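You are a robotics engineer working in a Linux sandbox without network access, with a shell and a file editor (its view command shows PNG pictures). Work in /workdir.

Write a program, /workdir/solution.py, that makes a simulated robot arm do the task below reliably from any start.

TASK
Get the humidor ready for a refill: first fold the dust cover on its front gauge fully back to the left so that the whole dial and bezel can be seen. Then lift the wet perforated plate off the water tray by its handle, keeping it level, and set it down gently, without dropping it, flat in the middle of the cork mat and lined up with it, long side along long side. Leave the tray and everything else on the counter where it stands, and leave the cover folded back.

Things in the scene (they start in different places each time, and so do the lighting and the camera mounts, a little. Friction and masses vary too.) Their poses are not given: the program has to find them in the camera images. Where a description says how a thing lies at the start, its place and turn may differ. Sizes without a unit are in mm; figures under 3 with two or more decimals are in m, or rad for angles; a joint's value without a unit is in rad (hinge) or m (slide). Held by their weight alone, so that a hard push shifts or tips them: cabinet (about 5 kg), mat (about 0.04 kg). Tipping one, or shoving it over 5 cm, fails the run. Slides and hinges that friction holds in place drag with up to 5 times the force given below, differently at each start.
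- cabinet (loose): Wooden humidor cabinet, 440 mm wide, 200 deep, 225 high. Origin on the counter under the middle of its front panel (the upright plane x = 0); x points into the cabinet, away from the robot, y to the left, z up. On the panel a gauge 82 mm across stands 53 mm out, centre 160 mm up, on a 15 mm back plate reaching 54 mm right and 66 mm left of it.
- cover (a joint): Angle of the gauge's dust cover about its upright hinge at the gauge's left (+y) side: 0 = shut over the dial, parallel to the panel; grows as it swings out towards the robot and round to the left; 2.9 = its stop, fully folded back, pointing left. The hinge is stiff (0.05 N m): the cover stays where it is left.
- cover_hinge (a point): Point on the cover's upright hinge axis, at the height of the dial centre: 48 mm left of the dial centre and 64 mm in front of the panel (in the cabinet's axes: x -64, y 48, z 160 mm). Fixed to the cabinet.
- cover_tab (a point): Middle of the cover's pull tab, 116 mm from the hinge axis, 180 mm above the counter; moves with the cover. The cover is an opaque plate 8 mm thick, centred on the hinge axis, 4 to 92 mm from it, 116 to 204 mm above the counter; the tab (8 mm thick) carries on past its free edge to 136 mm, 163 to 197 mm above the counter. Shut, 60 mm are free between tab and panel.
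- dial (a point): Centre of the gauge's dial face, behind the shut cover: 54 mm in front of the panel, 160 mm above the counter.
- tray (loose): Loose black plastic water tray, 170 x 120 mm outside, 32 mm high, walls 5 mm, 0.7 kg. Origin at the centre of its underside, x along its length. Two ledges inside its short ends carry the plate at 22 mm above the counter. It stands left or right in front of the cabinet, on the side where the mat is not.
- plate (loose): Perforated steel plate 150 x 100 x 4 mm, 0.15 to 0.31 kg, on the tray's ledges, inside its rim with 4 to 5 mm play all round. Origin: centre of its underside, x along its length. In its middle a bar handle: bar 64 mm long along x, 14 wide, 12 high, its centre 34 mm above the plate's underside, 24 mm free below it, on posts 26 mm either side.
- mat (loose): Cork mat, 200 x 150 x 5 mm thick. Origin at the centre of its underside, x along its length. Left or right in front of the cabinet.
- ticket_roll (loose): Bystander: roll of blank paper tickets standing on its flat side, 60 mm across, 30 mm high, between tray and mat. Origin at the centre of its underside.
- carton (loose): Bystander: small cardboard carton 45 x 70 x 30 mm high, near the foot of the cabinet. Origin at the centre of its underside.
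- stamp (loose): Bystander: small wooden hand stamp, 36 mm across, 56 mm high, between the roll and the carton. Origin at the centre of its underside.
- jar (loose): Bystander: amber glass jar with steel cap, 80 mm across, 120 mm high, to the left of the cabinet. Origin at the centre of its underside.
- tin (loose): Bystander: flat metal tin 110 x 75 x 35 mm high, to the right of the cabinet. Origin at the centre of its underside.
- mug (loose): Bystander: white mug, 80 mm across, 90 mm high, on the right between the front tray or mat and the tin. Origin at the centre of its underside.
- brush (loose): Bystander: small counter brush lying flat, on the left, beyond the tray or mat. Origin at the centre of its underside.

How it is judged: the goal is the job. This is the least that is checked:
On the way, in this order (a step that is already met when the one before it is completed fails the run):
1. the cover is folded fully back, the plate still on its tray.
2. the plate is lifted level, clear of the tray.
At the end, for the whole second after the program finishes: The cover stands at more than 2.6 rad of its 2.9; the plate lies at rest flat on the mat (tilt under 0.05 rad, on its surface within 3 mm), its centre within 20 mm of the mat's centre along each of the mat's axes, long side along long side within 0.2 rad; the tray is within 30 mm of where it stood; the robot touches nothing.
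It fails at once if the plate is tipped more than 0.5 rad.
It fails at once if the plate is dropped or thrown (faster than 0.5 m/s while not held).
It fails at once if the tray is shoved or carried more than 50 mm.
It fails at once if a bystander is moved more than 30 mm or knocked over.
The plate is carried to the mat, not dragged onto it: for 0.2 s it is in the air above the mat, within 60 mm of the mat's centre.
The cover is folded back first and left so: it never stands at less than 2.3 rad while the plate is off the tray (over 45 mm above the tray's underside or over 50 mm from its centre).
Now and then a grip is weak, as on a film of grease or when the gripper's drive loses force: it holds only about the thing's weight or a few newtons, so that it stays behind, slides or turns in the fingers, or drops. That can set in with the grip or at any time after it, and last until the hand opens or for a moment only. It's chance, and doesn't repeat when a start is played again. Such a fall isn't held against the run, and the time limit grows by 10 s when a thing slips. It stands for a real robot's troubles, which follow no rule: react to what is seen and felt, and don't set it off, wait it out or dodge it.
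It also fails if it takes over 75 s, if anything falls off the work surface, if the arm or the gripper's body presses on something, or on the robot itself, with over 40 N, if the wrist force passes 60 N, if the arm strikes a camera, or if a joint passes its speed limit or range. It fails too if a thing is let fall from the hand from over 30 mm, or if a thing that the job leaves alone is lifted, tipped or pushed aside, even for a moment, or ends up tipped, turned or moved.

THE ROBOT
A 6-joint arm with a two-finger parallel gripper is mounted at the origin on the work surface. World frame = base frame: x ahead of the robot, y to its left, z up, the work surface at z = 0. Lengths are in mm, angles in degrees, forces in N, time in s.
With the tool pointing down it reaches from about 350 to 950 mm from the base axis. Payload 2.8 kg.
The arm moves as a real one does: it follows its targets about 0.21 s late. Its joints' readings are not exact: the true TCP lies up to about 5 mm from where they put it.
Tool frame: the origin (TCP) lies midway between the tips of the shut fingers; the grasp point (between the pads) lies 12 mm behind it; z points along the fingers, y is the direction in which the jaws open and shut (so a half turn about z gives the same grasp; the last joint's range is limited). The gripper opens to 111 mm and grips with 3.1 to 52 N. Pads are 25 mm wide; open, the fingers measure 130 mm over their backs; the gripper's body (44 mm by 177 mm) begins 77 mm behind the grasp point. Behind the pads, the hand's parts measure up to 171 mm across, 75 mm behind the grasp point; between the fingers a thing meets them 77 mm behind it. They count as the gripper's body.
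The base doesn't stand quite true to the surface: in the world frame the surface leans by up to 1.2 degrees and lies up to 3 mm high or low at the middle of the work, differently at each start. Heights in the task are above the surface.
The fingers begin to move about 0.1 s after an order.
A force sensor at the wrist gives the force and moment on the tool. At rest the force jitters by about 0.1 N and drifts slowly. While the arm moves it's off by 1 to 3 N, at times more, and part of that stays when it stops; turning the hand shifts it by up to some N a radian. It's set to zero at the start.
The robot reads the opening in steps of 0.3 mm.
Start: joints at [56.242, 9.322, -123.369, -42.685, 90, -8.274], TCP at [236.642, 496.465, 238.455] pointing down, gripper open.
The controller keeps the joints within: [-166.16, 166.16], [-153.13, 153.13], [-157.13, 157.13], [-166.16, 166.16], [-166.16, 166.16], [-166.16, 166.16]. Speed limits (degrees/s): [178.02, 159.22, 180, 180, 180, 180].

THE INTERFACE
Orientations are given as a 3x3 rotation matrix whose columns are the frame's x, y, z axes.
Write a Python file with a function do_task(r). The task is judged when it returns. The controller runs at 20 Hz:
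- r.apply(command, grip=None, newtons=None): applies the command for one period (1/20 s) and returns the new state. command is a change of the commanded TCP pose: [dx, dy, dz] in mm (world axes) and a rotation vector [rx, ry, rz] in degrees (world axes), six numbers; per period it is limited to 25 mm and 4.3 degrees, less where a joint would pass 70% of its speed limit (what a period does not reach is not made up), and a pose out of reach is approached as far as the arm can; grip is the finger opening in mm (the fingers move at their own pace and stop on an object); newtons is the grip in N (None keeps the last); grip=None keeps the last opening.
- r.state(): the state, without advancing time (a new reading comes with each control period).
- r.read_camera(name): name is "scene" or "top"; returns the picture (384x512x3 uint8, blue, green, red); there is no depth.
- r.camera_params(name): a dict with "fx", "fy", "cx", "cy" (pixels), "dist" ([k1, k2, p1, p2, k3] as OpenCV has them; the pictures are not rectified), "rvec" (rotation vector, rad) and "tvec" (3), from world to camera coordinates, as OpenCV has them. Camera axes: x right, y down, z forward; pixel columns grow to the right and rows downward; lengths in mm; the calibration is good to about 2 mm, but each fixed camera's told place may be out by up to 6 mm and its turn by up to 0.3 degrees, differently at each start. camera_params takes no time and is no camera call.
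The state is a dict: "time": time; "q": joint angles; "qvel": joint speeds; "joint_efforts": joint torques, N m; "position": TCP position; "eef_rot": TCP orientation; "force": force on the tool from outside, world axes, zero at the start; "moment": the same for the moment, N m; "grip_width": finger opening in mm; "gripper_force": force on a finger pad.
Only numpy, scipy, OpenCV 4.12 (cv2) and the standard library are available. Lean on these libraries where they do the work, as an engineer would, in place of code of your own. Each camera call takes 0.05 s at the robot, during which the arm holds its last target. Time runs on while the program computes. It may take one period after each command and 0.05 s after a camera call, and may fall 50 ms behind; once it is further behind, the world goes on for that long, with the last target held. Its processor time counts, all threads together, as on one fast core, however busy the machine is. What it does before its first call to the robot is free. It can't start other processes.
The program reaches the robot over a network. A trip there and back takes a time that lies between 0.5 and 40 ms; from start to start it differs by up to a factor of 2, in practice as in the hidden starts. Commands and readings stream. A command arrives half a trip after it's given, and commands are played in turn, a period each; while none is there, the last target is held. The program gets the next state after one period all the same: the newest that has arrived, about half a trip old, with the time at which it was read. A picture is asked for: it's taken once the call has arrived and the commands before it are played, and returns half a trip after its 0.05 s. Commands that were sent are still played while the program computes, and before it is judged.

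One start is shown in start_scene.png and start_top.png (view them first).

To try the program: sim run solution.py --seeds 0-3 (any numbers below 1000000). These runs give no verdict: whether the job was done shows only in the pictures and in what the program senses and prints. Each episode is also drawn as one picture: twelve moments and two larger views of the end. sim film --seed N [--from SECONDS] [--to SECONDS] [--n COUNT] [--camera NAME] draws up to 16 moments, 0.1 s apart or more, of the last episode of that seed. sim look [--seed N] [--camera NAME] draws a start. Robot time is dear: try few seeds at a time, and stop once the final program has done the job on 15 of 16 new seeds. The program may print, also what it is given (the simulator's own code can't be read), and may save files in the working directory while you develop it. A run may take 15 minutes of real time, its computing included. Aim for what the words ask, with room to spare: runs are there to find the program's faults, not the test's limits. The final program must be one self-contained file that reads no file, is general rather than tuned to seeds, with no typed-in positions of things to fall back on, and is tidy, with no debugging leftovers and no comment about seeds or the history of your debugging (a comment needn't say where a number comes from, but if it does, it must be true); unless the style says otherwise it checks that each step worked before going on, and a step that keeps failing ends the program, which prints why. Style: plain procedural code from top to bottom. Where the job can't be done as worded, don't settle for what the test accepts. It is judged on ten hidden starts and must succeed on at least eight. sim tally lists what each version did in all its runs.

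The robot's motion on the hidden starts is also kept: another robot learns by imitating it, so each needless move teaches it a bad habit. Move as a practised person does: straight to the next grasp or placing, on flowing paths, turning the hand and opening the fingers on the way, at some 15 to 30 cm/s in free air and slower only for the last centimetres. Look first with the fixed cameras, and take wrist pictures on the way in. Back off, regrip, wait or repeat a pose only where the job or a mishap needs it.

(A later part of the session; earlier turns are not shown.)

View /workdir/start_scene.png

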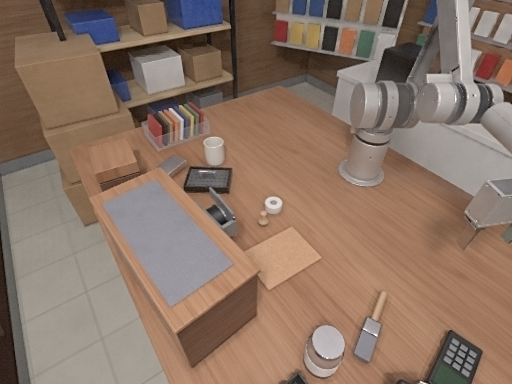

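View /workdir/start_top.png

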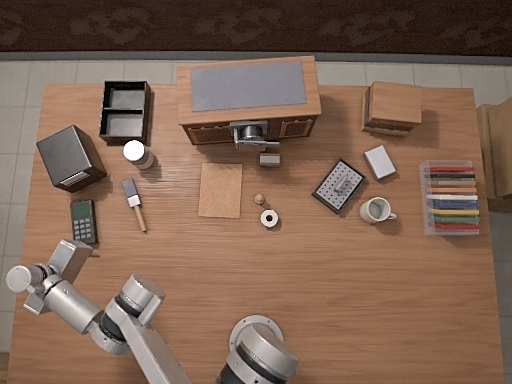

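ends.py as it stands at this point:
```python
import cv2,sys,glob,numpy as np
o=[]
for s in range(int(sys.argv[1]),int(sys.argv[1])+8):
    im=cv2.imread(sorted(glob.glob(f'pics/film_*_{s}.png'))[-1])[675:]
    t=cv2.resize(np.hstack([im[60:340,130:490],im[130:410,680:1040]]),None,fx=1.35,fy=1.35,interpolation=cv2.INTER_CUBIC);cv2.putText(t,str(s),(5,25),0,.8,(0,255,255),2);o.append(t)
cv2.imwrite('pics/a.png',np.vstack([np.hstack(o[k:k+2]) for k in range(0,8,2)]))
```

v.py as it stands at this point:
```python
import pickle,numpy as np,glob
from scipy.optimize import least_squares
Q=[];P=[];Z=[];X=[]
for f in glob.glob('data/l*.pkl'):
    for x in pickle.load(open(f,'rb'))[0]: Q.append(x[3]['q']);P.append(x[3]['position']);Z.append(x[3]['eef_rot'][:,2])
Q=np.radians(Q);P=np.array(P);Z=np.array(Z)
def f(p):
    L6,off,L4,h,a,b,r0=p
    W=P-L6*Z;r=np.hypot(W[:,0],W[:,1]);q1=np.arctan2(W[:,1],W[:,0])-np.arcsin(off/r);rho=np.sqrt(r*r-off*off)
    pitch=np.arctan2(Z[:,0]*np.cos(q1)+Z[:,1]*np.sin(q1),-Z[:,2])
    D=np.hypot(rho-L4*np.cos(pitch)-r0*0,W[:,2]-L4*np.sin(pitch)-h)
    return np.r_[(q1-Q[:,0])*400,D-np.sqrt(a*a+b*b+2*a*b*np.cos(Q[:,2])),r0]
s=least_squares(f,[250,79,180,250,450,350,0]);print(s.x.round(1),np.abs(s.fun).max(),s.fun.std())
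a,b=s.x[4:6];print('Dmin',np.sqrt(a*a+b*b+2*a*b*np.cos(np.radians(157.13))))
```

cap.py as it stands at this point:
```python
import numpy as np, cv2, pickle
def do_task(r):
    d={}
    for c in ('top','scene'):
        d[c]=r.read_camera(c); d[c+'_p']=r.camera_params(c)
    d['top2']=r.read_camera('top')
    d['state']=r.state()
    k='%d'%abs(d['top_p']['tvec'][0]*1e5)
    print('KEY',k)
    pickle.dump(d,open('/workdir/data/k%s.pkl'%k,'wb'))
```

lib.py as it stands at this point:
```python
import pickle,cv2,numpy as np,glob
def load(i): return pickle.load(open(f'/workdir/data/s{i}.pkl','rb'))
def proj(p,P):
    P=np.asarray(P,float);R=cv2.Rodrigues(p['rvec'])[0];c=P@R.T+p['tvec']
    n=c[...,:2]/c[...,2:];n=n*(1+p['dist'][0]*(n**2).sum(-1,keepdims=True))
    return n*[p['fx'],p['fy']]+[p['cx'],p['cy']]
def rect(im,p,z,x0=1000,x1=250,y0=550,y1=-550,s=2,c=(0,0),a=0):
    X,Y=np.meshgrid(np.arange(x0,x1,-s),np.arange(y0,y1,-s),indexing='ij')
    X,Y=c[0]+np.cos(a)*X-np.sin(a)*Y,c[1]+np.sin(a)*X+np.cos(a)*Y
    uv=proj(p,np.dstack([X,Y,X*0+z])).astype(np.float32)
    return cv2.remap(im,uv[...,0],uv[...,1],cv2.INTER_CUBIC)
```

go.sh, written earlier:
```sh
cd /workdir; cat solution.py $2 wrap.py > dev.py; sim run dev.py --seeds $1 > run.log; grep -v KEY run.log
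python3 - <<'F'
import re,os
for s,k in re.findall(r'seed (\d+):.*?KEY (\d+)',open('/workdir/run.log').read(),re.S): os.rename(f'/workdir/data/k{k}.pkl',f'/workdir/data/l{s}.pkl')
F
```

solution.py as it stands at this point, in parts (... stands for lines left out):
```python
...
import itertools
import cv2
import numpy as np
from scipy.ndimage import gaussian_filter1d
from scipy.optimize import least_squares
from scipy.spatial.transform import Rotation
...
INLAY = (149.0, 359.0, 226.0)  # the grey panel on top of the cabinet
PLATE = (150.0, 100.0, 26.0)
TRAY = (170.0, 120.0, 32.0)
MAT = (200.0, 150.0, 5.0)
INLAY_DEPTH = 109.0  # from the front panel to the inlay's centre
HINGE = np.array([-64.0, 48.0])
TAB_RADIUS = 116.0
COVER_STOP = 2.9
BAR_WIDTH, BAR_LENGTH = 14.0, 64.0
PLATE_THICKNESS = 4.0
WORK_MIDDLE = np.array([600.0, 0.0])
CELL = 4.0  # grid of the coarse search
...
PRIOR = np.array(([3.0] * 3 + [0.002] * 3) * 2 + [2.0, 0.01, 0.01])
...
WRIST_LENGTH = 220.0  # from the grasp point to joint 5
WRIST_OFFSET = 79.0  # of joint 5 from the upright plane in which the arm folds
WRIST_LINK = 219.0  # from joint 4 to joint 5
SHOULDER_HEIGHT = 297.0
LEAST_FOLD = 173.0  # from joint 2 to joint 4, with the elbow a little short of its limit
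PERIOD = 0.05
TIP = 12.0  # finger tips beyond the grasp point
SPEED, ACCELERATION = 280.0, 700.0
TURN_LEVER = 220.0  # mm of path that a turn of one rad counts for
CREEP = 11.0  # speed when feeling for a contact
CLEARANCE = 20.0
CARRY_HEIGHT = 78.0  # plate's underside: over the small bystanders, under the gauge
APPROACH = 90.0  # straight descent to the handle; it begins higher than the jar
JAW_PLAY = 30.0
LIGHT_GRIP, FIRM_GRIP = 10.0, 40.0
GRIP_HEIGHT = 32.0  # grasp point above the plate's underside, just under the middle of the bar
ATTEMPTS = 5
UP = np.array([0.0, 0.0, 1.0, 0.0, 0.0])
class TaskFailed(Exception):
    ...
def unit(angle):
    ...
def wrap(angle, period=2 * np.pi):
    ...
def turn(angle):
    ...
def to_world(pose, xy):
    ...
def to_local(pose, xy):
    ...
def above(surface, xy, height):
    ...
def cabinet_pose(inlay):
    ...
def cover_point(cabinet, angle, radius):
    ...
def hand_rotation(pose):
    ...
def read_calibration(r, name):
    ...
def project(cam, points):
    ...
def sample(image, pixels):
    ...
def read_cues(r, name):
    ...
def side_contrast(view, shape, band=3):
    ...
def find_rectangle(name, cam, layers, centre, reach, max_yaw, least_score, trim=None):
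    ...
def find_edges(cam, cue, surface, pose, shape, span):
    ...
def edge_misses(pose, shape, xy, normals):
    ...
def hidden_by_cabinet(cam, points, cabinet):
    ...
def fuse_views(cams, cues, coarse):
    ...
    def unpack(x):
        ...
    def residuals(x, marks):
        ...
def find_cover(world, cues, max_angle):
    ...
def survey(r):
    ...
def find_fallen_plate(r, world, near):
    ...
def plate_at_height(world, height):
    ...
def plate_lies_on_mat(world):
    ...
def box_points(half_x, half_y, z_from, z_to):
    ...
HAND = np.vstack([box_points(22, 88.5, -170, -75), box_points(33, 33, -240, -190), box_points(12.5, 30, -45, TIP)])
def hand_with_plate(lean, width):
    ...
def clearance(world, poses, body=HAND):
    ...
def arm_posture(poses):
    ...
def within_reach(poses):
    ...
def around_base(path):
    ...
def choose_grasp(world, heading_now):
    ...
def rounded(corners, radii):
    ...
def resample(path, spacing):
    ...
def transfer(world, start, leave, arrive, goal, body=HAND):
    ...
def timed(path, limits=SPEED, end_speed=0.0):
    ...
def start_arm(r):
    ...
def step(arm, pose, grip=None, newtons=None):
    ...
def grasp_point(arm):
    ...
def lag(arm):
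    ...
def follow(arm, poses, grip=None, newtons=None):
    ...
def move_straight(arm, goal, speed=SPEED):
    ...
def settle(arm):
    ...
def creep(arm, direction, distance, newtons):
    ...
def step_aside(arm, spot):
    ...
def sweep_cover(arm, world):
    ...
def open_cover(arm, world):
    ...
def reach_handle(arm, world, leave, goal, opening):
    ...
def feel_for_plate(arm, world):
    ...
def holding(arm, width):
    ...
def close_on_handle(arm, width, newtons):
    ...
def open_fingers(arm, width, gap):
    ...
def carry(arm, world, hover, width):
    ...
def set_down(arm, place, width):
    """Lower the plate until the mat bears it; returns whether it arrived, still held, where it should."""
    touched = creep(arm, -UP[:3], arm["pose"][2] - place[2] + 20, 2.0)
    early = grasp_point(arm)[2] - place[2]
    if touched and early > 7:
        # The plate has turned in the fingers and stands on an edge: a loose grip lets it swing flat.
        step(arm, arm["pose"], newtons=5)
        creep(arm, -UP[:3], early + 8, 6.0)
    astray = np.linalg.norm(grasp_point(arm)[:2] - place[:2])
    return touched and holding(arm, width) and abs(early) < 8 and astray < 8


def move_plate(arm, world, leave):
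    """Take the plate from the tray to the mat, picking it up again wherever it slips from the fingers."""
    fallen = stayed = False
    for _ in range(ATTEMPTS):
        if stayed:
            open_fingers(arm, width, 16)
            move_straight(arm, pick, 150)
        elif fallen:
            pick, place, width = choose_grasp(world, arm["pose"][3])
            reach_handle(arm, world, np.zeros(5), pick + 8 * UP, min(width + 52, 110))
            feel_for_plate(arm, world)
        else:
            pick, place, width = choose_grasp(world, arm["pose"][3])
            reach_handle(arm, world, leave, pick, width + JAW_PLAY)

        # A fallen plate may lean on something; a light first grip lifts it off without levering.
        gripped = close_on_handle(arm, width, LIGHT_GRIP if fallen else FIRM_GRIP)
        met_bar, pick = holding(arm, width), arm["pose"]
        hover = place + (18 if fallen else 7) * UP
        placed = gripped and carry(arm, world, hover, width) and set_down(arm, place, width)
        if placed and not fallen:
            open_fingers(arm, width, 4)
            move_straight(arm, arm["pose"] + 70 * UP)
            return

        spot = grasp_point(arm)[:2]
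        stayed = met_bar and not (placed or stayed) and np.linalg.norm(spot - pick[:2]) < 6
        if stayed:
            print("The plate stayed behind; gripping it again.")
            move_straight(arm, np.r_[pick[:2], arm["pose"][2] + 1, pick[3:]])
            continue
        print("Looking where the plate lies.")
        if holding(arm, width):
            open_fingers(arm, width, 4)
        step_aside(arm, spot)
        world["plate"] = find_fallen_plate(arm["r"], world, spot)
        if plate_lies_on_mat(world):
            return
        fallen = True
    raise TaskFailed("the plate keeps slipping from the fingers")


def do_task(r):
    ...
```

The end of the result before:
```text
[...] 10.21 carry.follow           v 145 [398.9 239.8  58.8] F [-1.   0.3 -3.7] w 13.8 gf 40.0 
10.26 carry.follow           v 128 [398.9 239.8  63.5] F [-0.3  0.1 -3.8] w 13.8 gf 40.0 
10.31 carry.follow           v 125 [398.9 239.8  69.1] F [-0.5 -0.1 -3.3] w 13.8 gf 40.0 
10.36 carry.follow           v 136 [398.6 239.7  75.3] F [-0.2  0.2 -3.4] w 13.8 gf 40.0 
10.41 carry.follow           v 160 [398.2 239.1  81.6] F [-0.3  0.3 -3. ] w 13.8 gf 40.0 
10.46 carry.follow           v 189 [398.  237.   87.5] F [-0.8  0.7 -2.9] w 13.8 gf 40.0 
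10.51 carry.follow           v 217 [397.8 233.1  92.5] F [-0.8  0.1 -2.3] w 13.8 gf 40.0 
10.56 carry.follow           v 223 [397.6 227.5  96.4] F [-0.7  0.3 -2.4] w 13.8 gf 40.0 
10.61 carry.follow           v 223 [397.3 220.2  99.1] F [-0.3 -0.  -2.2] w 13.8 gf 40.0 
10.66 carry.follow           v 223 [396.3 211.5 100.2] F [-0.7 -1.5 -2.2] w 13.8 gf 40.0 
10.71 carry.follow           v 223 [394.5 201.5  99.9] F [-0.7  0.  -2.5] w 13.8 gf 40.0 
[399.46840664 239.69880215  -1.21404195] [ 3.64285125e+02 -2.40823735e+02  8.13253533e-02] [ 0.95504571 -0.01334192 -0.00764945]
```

```bash
cd /workdir; python3 - <<'E'
s=open('solution.py').read()
def rep(a,b):
    global s
    assert s.count(a)==1,a
    s=s.replace(a,b)
rep('(18 if fallen else 7)','(18 if fallen else 10)')
rep('''    if touched and early > 7:
        # The plate has turned in the fingers and stands on an edge: a loose grip lets it swing flat.
        step(arm, arm["pose"], newtons=5)
        creep(arm, -UP[:3], early + 8, 6.0)
    astray = np.linalg.norm(grasp_point(arm)[:2] - place[:2])
    return touched and holding(arm, width) and abs(early) < 8 and astray < 8''','''    if touched and early > 8:
        # The plate may have turned in the fingers and stand on an edge: a loose grip lets it swing flat.
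        step(arm, arm["pose"], newtons=5)
        creep(arm, -UP[:3], early + 8, 6.0)
    miss = grasp_point(arm) - place[:3]
    return touched and holding(arm, width) and abs(miss[2]) < 10 and np.linalg.norm(miss[:2]) < 8''')
a=s.index('        if stayed:\n            open_fingers(arm, width, 16)');b=s.index('        # A fallen plate may lean')
s=s[:a]+'''        if not stayed:
            pick, place, width = choose_grasp(world, arm["pose"][3])
            if fallen:
                reach_handle(arm, world, np.zeros(5), pick + 8 * UP, min(width + 52, 110))
                feel_for_plate(arm, world)
            else:
                reach_handle(arm, world, leave, pick, width + JAW_PLAY)

'''+s[b:]
rep('''pick[3:]]))
            continue'''.replace(']]))',']])'),'''pick[3:]])
            open_fingers(arm, width, 16)
            move_straight(arm, pick, 150)
            continue''')
open('solution.py','w').write(s)
E
python3 -m pyflakes solution.py; awk 'length>120' solution.py; sed -n '/^def move_plate/,$p' solution.py; sim run solution.py --seeds 300-315 | grep -vE 'drawn|printed'; sim tally | tail -1; python3 ends.py 308; mv pics/a.png pics/b.png; python3 ends.py 300
```

View /workdir/pics/a.png

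View /workdir/pics/b.png

```text
def move_plate(arm, world, leave):
    """Take the plate from the tray to the mat, picking it up again wherever it slips from the fingers."""
    fallen = stayed = False
    for _ in range(ATTEMPTS):
        if not stayed:
            pick, place, width = choose_grasp(world, arm["pose"][3])
            if fallen:
                reach_handle(arm, world, np.zeros(5), pick + 8 * UP, min(width + 52, 110))
                feel_for_plate(arm, world)
            else:
                reach_handle(arm, world, leave, pick, width + JAW_PLAY)

        # A fallen plate may lean on something; a light first grip lifts it off without levering.
        gripped = close_on_handle(arm, width, LIGHT_GRIP if fallen else FIRM_GRIP)
        met_bar, pick = holding(arm, width), arm["pose"]
        hover = place + (18 if fallen else 10) * UP
        placed = gripped and carry(arm, world, hover, width) and set_down(arm, place, width)
        if placed and not fallen:
            open_fingers(arm, width, 4)
            move_straight(arm, arm["pose"] + 70 * UP)
            return

        spot = grasp_point(arm)[:2]
        stayed = met_bar and not (placed or stayed) and np.linalg.norm(spot - pick[:2]) < 6
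        if stayed:
            print("The plate stayed behind; gripping it again.")
            move_straight(arm, np.r_[pick[:2], arm["pose"][2] + 1, pick[3:]])
            open_fingers(arm, width, 16)
            move_straight(arm, pick, 150)
            continue
        print("Looking where the plate lies.")
        if holding(arm, width):
            open_fingers(arm, width, 4)
        step_aside(arm, spot)
        world["plate"] = find_fallen_plate(arm["r"], world, spot)
        if plate_lies_on_mat(world):
            return
        fallen = True
    raise TaskFailed("the plate keeps slipping from the fingers")


def do_task(r):
    try:
        world = survey(r)
        arm = start_arm(r)
        leave = open_cover(arm, world)
        move_plate(arm, world, leave)
        settle(arm)
        print("Done: the cover is folded back and the plate lies on the mat.")
    except TaskFailed as reason:
        print(f"Stopped: {reason}.")
seed 300: ran (16.65 s, 0.42 s of it while the program computed)
  peaks (forces smoothed over 0.04 s; joint_speed as a share of its limit): {'wrist_N': 29.15, 'joint_speed': 0.36}
    Done: the cover is folded back and the plate lies on the mat.
seed 301: ran (5.05 s, 0.42 s of it while the program computed)
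  peaks (forces smoothed over 0.04 s; joint_speed as a share of its limit): {'wrist_N': 53.27, 'joint_speed': 0.2}
    Stopped: the hand ran into something.
seed 302: ran (17.02 s, 0.43 s of it while the program computed)
  peaks (forces smoothed over 0.04 s; joint_speed as a share of its limit): {'wrist_N': 13.09, 'joint_speed': 0.41}
    Done: the cover is folded back and the plate lies on the mat.
seed 303: ran (17.3 s, 0.42 s of it while the program computed)
  peaks (forces smoothed over 0.04 s; joint_speed as a share of its limit): {'wrist_N': 18.95, 'joint_speed': 0.29}
    Done: the cover is folded back and the plate lies on the mat.
seed 304: ran (16.92 s, 0.39 s of it while the program computed)
  peaks (forces smoothed over 0.04 s; joint_speed as a share of its limit): {'wrist_N': 11.22, 'joint_speed': 0.33}
    Done: the cover is folded back and the plate lies on the mat.
seed 305: ran (16.91 s, 0.42 s of it while the program computed)
  peaks (forces smoothed over 0.04 s; joint_speed as a share of its limit): {'wrist_N': 23.55, 'joint_speed': 0.27}
    Done: the cover is folded back and the plate lies on the mat.
seed 306: ran (19.29 s, 0.37 s of it while the program computed)
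  peaks (forces smoothed over 0.04 s; joint_speed as a share of its limit): {'wrist_N': 10.96, 'joint_speed': 0.37}
    The plate stayed behind; gripping it again.
    Done: the cover is folded back and the plate lies on the mat.
seed 307: ran (16.29 s, 0.37 s of it while the program computed)
  peaks (forces smoothed over 0.04 s; joint_speed as a share of its limit): {'wrist_N': 25.18, 'joint_speed': 0.26}
    Done: the cover is folded back and the plate lies on the mat.
seed 308: ran (17.22 s, 0.4 s of it while the program computed)
  peaks (forces smoothed over 0.04 s; joint_speed as a share of its limit): {'wrist_N': 13.39, 'joint_speed': 0.24}
    Done: the cover is folded back and the plate lies on the mat.
seed 309: ran (16.96 s, 0.42 s of it while the program computed)
  peaks (forces smoothed over 0.04 s; joint_speed as a share of its limit): {'wrist_N': 13.55, 'joint_speed': 0.31}
    Done: the cover is folded back and the plate lies on the mat.
seed 310: ran (3.94 s, 0.4 s of it while the program computed)
  peaks (forces smoothed over 0.04 s; joint_speed as a share of its limit): {'wrist_N': 60.3, 'joint_speed': 0.19}
    Stopped: the hand ran into something.
seed 311: ran (17.97 s, 0.23 s of it while the program computed)
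  peaks (forces smoothed over 0.04 s; joint_speed as a share of its limit): {'wrist_N': 8.94, 'joint_speed': 0.39}
    Done: the cover is folded back and the plate lies on the mat.
seed 312: ran (17.67 s, 0.45 s of it while the program computed)
  peaks (forces smoothed over 0.04 s; joint_speed as a share of its limit): {'wrist_N': 20.9, 'joint_speed': 0.38}
    Done: the cover is folded back and the plate lies on the mat.
seed 313: ran (17.56 s, 0.38 s of it while the program computed)
  peaks (forces smoothed over 0.04 s; joint_speed as a share of its limit): {'wrist_N': 10.44, 'joint_speed': 0.4}
    Done: the cover is folded back and the plate lies on the mat.
seed 314: ran (18.12 s, 0.38 s of it while the program computed)
  peaks (forces smoothed over 0.04 s; joint_speed as a share of its limit): {'wrist_N': 7.0, 'joint_speed': 0.39}
    Done: the cover is folded back and the plate lies on the mat.
seed 315: ran (17.07 s, 0.43 s of it while the program computed)
  peaks (forces smoothed over 0.04 s; joint_speed as a share of its limit): {'wrist_N': 17.46, 'joint_speed': 0.24}
    Done: the cover is folded back and the plate lies on the mat.
16 run
version 21, solution.py as it stands: 16 runs, on seeds 300-315; peak wrist force 60 N, highest fall 0 mm, largest shift of a thing to be left alone 3 mm
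```

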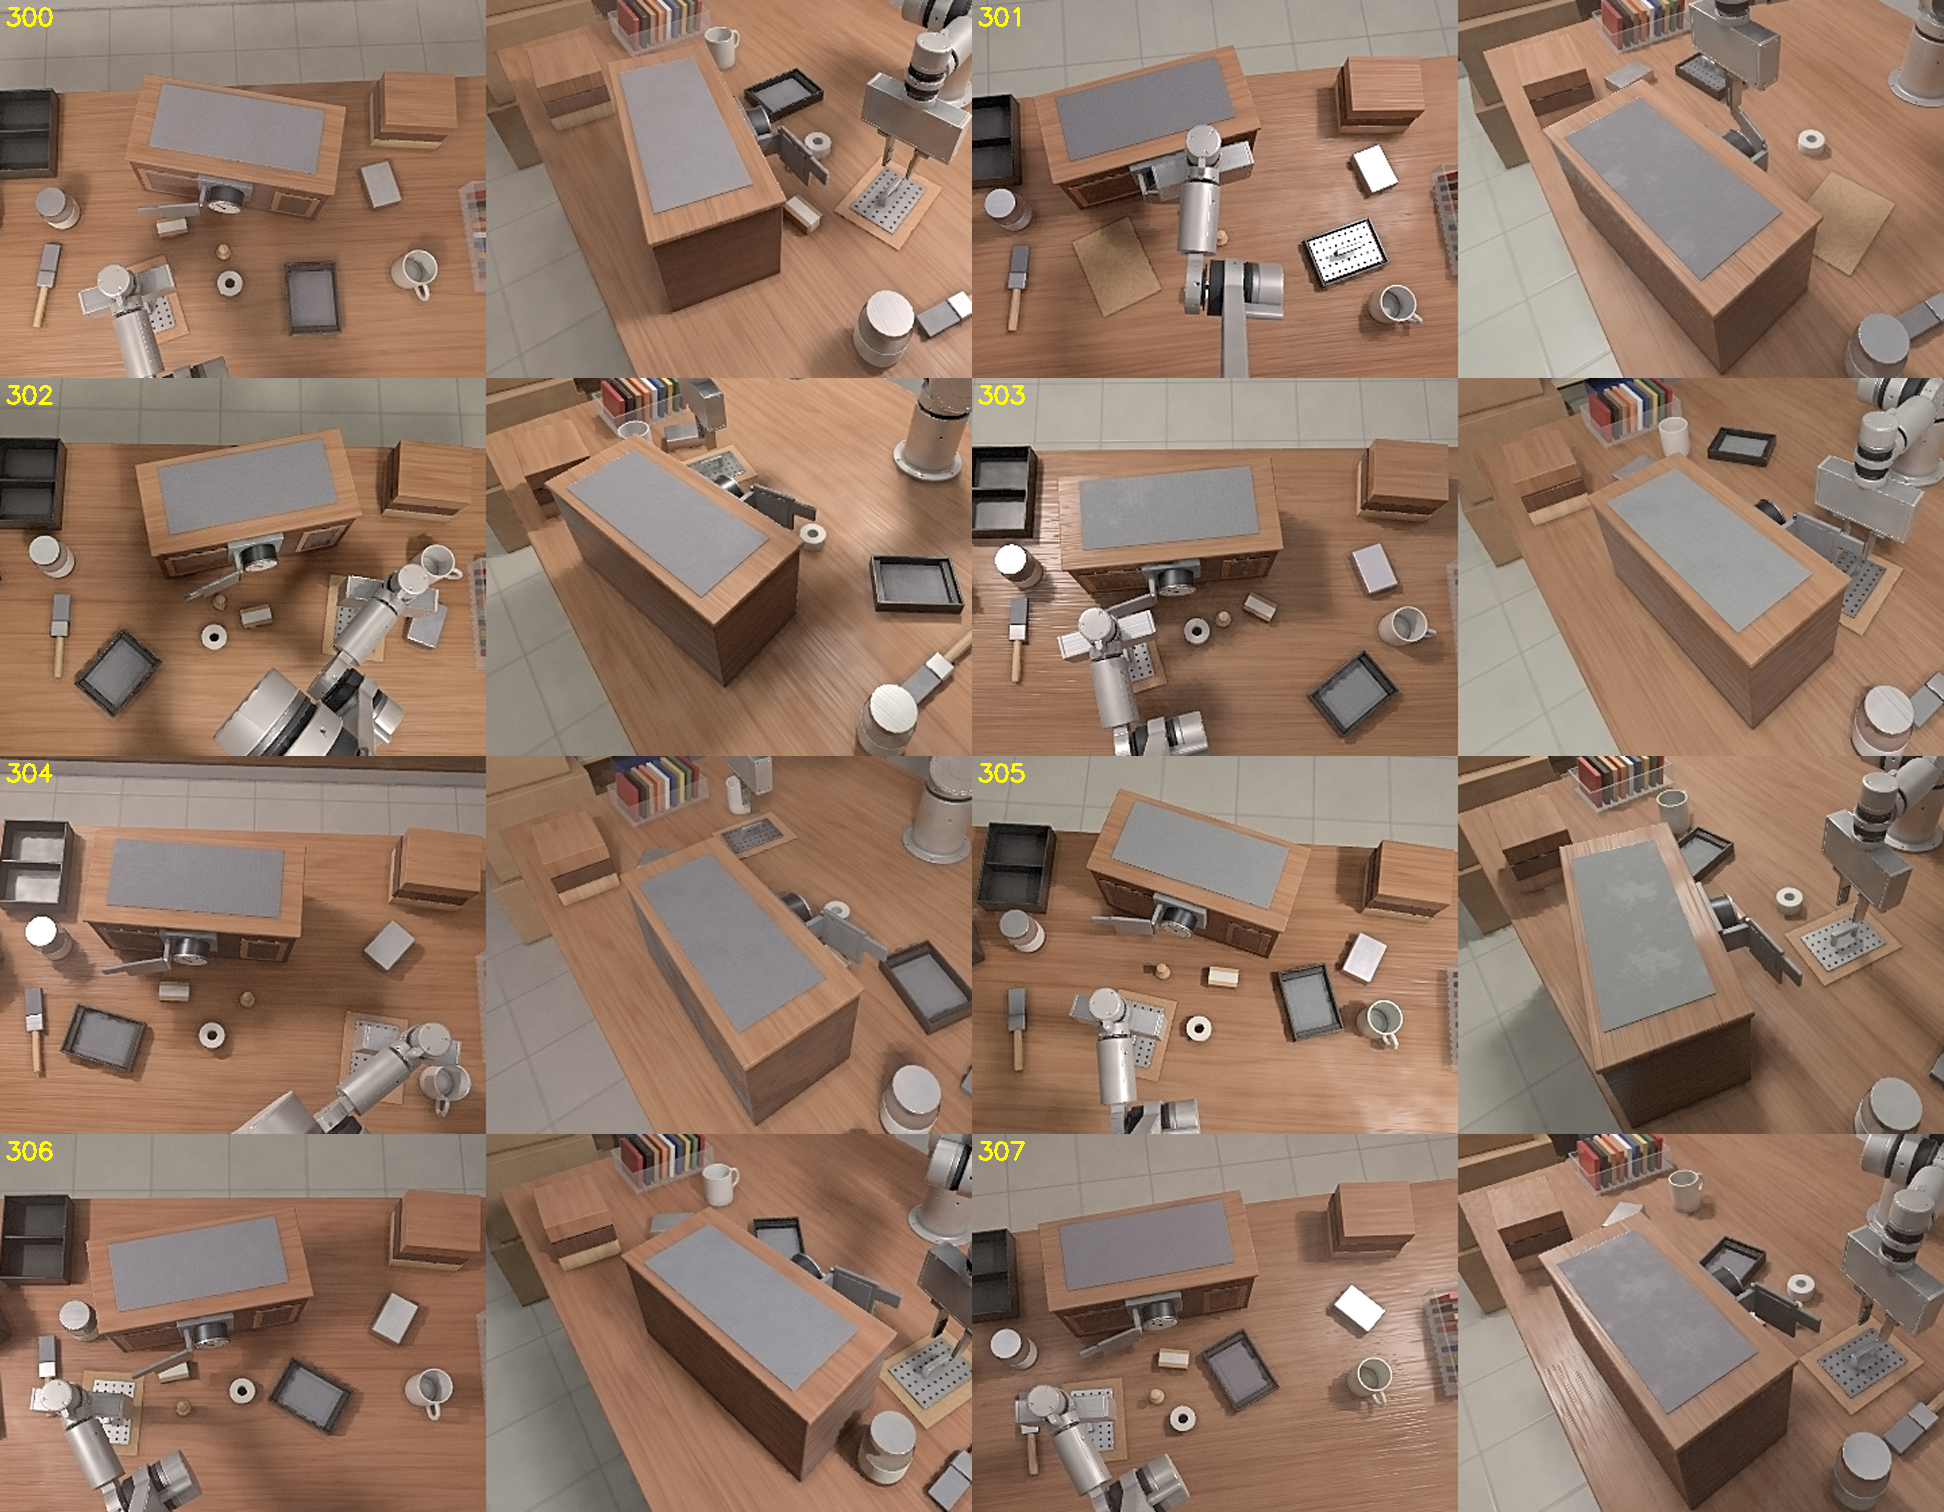

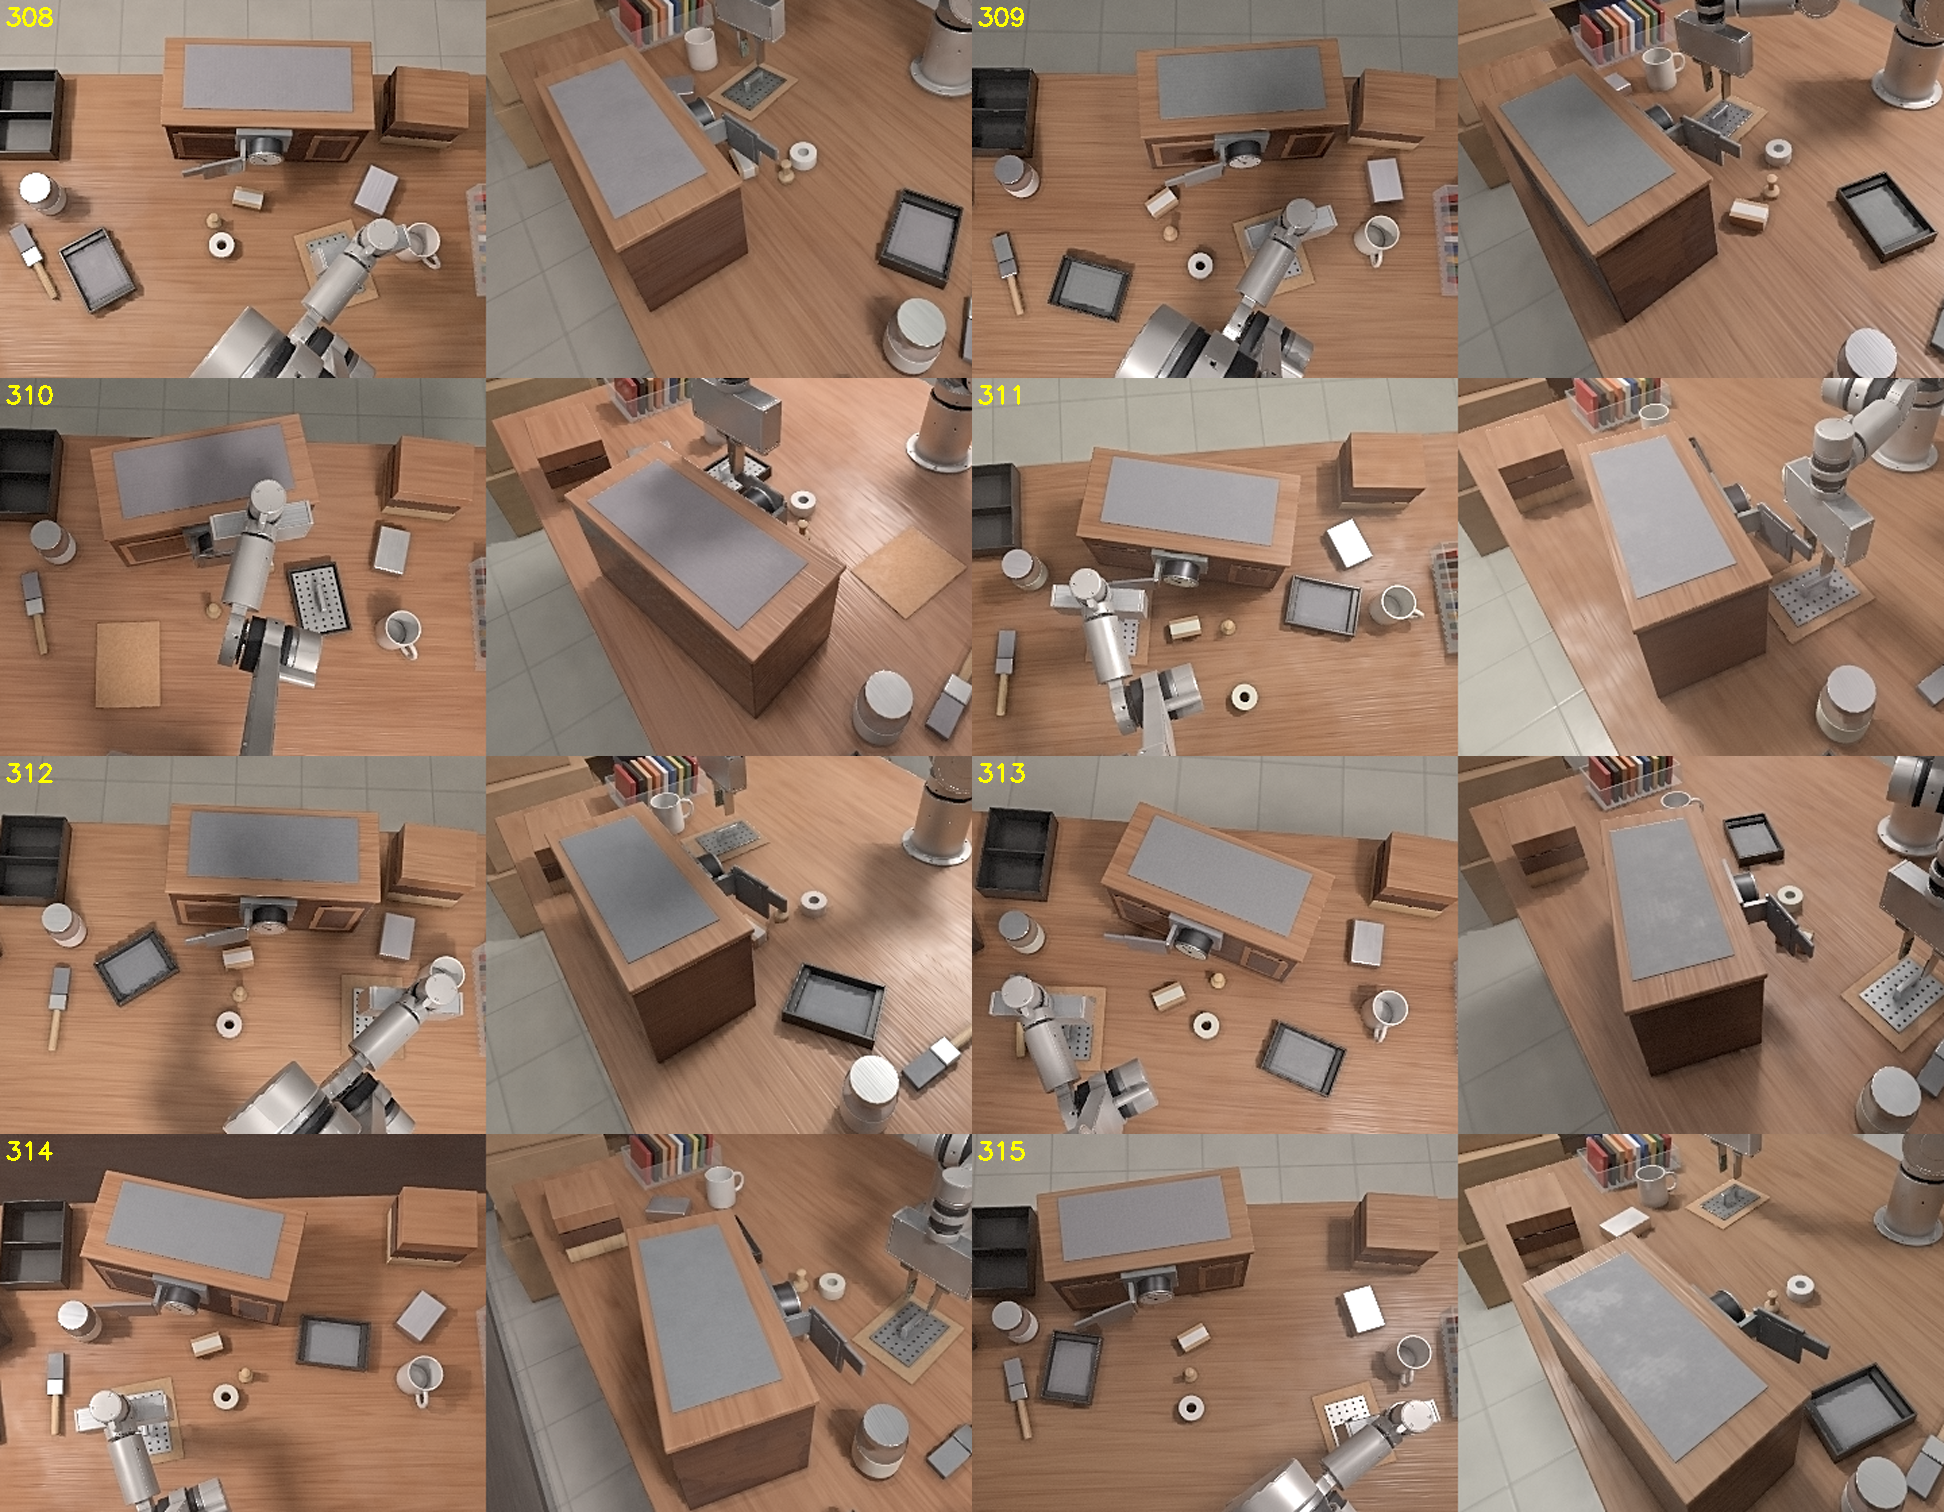

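```bash
cd /workdir; bash go.sh 301 | grep -v drawn;  bash go.sh 310 | grep -v drawn; cat > v.py <<'E'
import pickle,numpy as np,cv2,solution as S,sys
np.set_printoptions(suppress=True,precision=1)
o=[]
for s in (301,310,207,206,203,103,3):
    L,w,p,top,sc=pickle.load(open(f'data/l{s}.pkl','rb'));c=w['cabinet'];a=w['cover'];print(s,c,a)
    cp=np.r_[S.to_world(c,S.HINGE),c[2]-np.pi/2-a]
    cmd=np.cumsum([x[1][:3] for x in L],0)+L[0][3]['position']
    for k,x in enumerate(L):
        st=x[3]
        if x[0].startswith('sweep_cover.f') and 178<st['position'][2]<(235 if s>300 else 210) and st['time']>2 and st['time']<4.3: print('  ',S.to_local(cp,st['position'][:2]),st['position'][2].round(),'cmd',S.to_local(cp,cmd[k-4,:2]),cmd[k-4,2].round(),st['force'])
    if s>300:
        im=cv2.resize(p[0][1],None,fx=8,fy=8,interpolation=cv2.INTER_CUBIC)
        for rr,z in((0,204),(0,116),(92,204),(92,116),(136,197),(136,163)):
            u=S.project(w['top'],S.above(w['surface'],S.cover_point(c,a,rr),z));cv2.circle(im,tuple((u*8+3.5).round().astype(int)),3,(0,255,0),-1)
        u=(u*8).astype(int);o.append(im[u[1]-250:u[1]+250,u[0]-500:u[0]+200])
cv2.imwrite('pics/a.png',np.hstack(o))
E
python3 v.py
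```

View /workdir/pics/a.png

```text
seed 301: ran (5.12 s, 0.37 s of it while the program computed)
  peaks (forces smoothed over 0.04 s; joint_speed as a share of its limit): {'wrist_N': 53.26, 'joint_speed': 0.2}
  printed:
    Stopped: the hand ran into something.
1 run
seed 310: stopped at 3.98 s: the force at the wrist passed 60 N (3.98 s, 0.43 s of it while the program computed)
  peaks (forces smoothed over 0.04 s; joint_speed as a share of its limit): {'wrist_N': 60.29, 'joint_speed': 0.19}
  printed:
    Stopped: the hand ran into something.
1 run
301 [671.4  59.8   0.2] 0.62
   [106.6  22. ] 231.0 cmd [108.8  27.5] 232.0 [ 0.4 -0.9  0.6]
   [108.1  25.9] 225.0 cmd [110.3  30.1] 225.0 [-0.6 -0.2  0.5]
   [108.8  29.8] 220.0 cmd [111.3  31.7] 217.0 [0.3 0.3 0.7]
   [109.2  32.7] 214.0 cmd [111.5  32.1] 209.0 [0.7 0.4 1.1]
   [109.6  33.9] 207.0 cmd [111.5  32.1] 201.0 [ 0.5 -0.3  0.6]
   [109.9  34.2] 200.0 cmd [111.5  32.1] 194.0 [0.1 0.3 0.5]
   [110.2  34.8] 194.0 cmd [111.5  32.1] 187.0 [-2.6 -4.4 37.4]
   [109.   39.1] 193.0 cmd [111.5  32. ] 180.0 [ 0.2  0.9 49. ]
Traceback (most recent call last):
  File "<stdin>", line 2, in <module>
FileNotFoundError: [Errno 2] No such file or directory: '/workdir/data/k2406827.pkl' -> '/workdir/data/l310.pkl'
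Traceback (most recent call last):
  File "/workdir/v.py", line 5, in <module>
    L,w,p,top,sc=pickle.load(open(f'data/l{s}.pkl','rb'));c=w['cabinet'];a=w['cover'];print(s,c,a)
                             ~~~~^^^^^^^^^^^^^^^^^^^^^^^
FileNotFoundError: [Errno 2] No such file or directory: 'data/l310.pkl'
```

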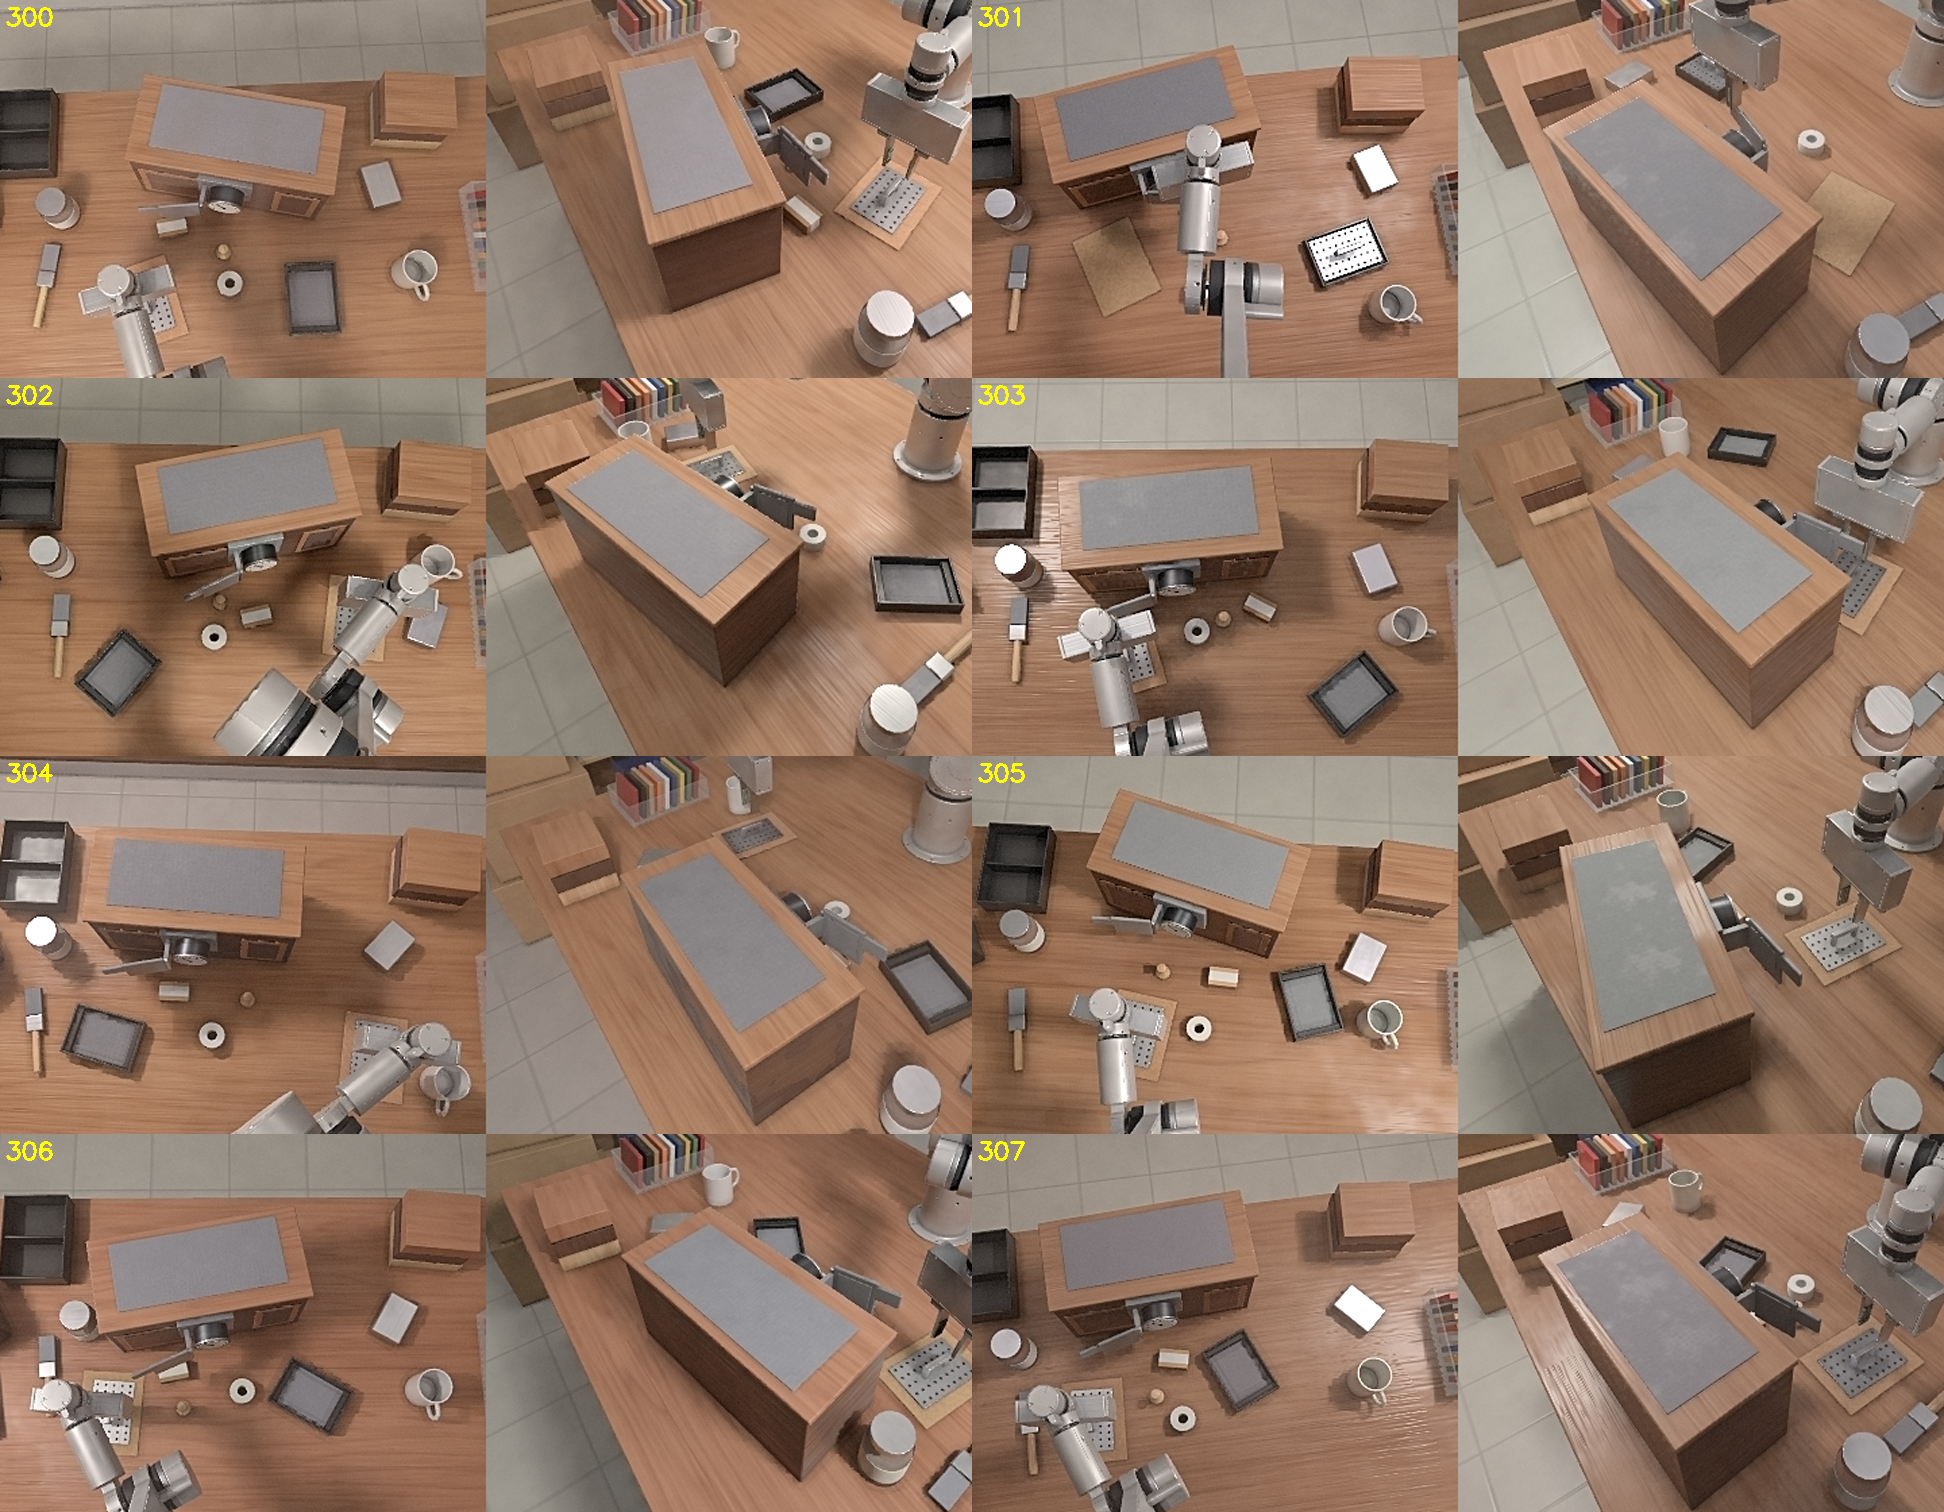

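```bash
cd /workdir; for s in 301 310; do rm -f data/k*; sim run cap.py --seeds $s >/dev/null; mv data/k*.pkl data/s$s.pkl; done; cat > v.py <<'E'
from lib import *
import solution as S
class R:
    def __init__(s,d): s.d=d
    def read_camera(s,n): return s.d[n]
    def camera_params(s,n): return s.d[n+'_p']
o=[]
for s in (301,310):
    d=load(s);w=S.survey(R(d));c=w['cabinet'];a=w['cover'];print(c,a)
    row=[]
    for src in (d['top'],cv2.cvtColor((S.read_cues(R(d),'top')['grey']*255).astype(np.uint8),8)):
        im=cv2.resize(src,None,fx=8,fy=8,interpolation=cv2.INTER_CUBIC)
        for rr,z in((0,204),(0,116),(92,204),(92,116),(136,197),(136,163)):
            u=S.project(w['top'],S.above(w['surface'],S.cover_point(c,a,rr),z));cv2.circle(im,tuple((u*8+3.5).round().astype(int)),3,(0,255,0),-1)
        u=(u*8).astype(int);row.append(im[u[1]-250:u[1]+200,u[0]-500:u[0]+200])
    o.append(np.hstack(row))
cv2.imwrite('pics/c.png',np.vstack(o))
E
python3 v.py
```

View /workdir/pics/c.png

```text
[6.71408138e+02 5.98475939e+01 1.74365265e-01] 0.62
[6.51673754e+02 2.66567723e+01 2.15232058e-01] 0.34
```

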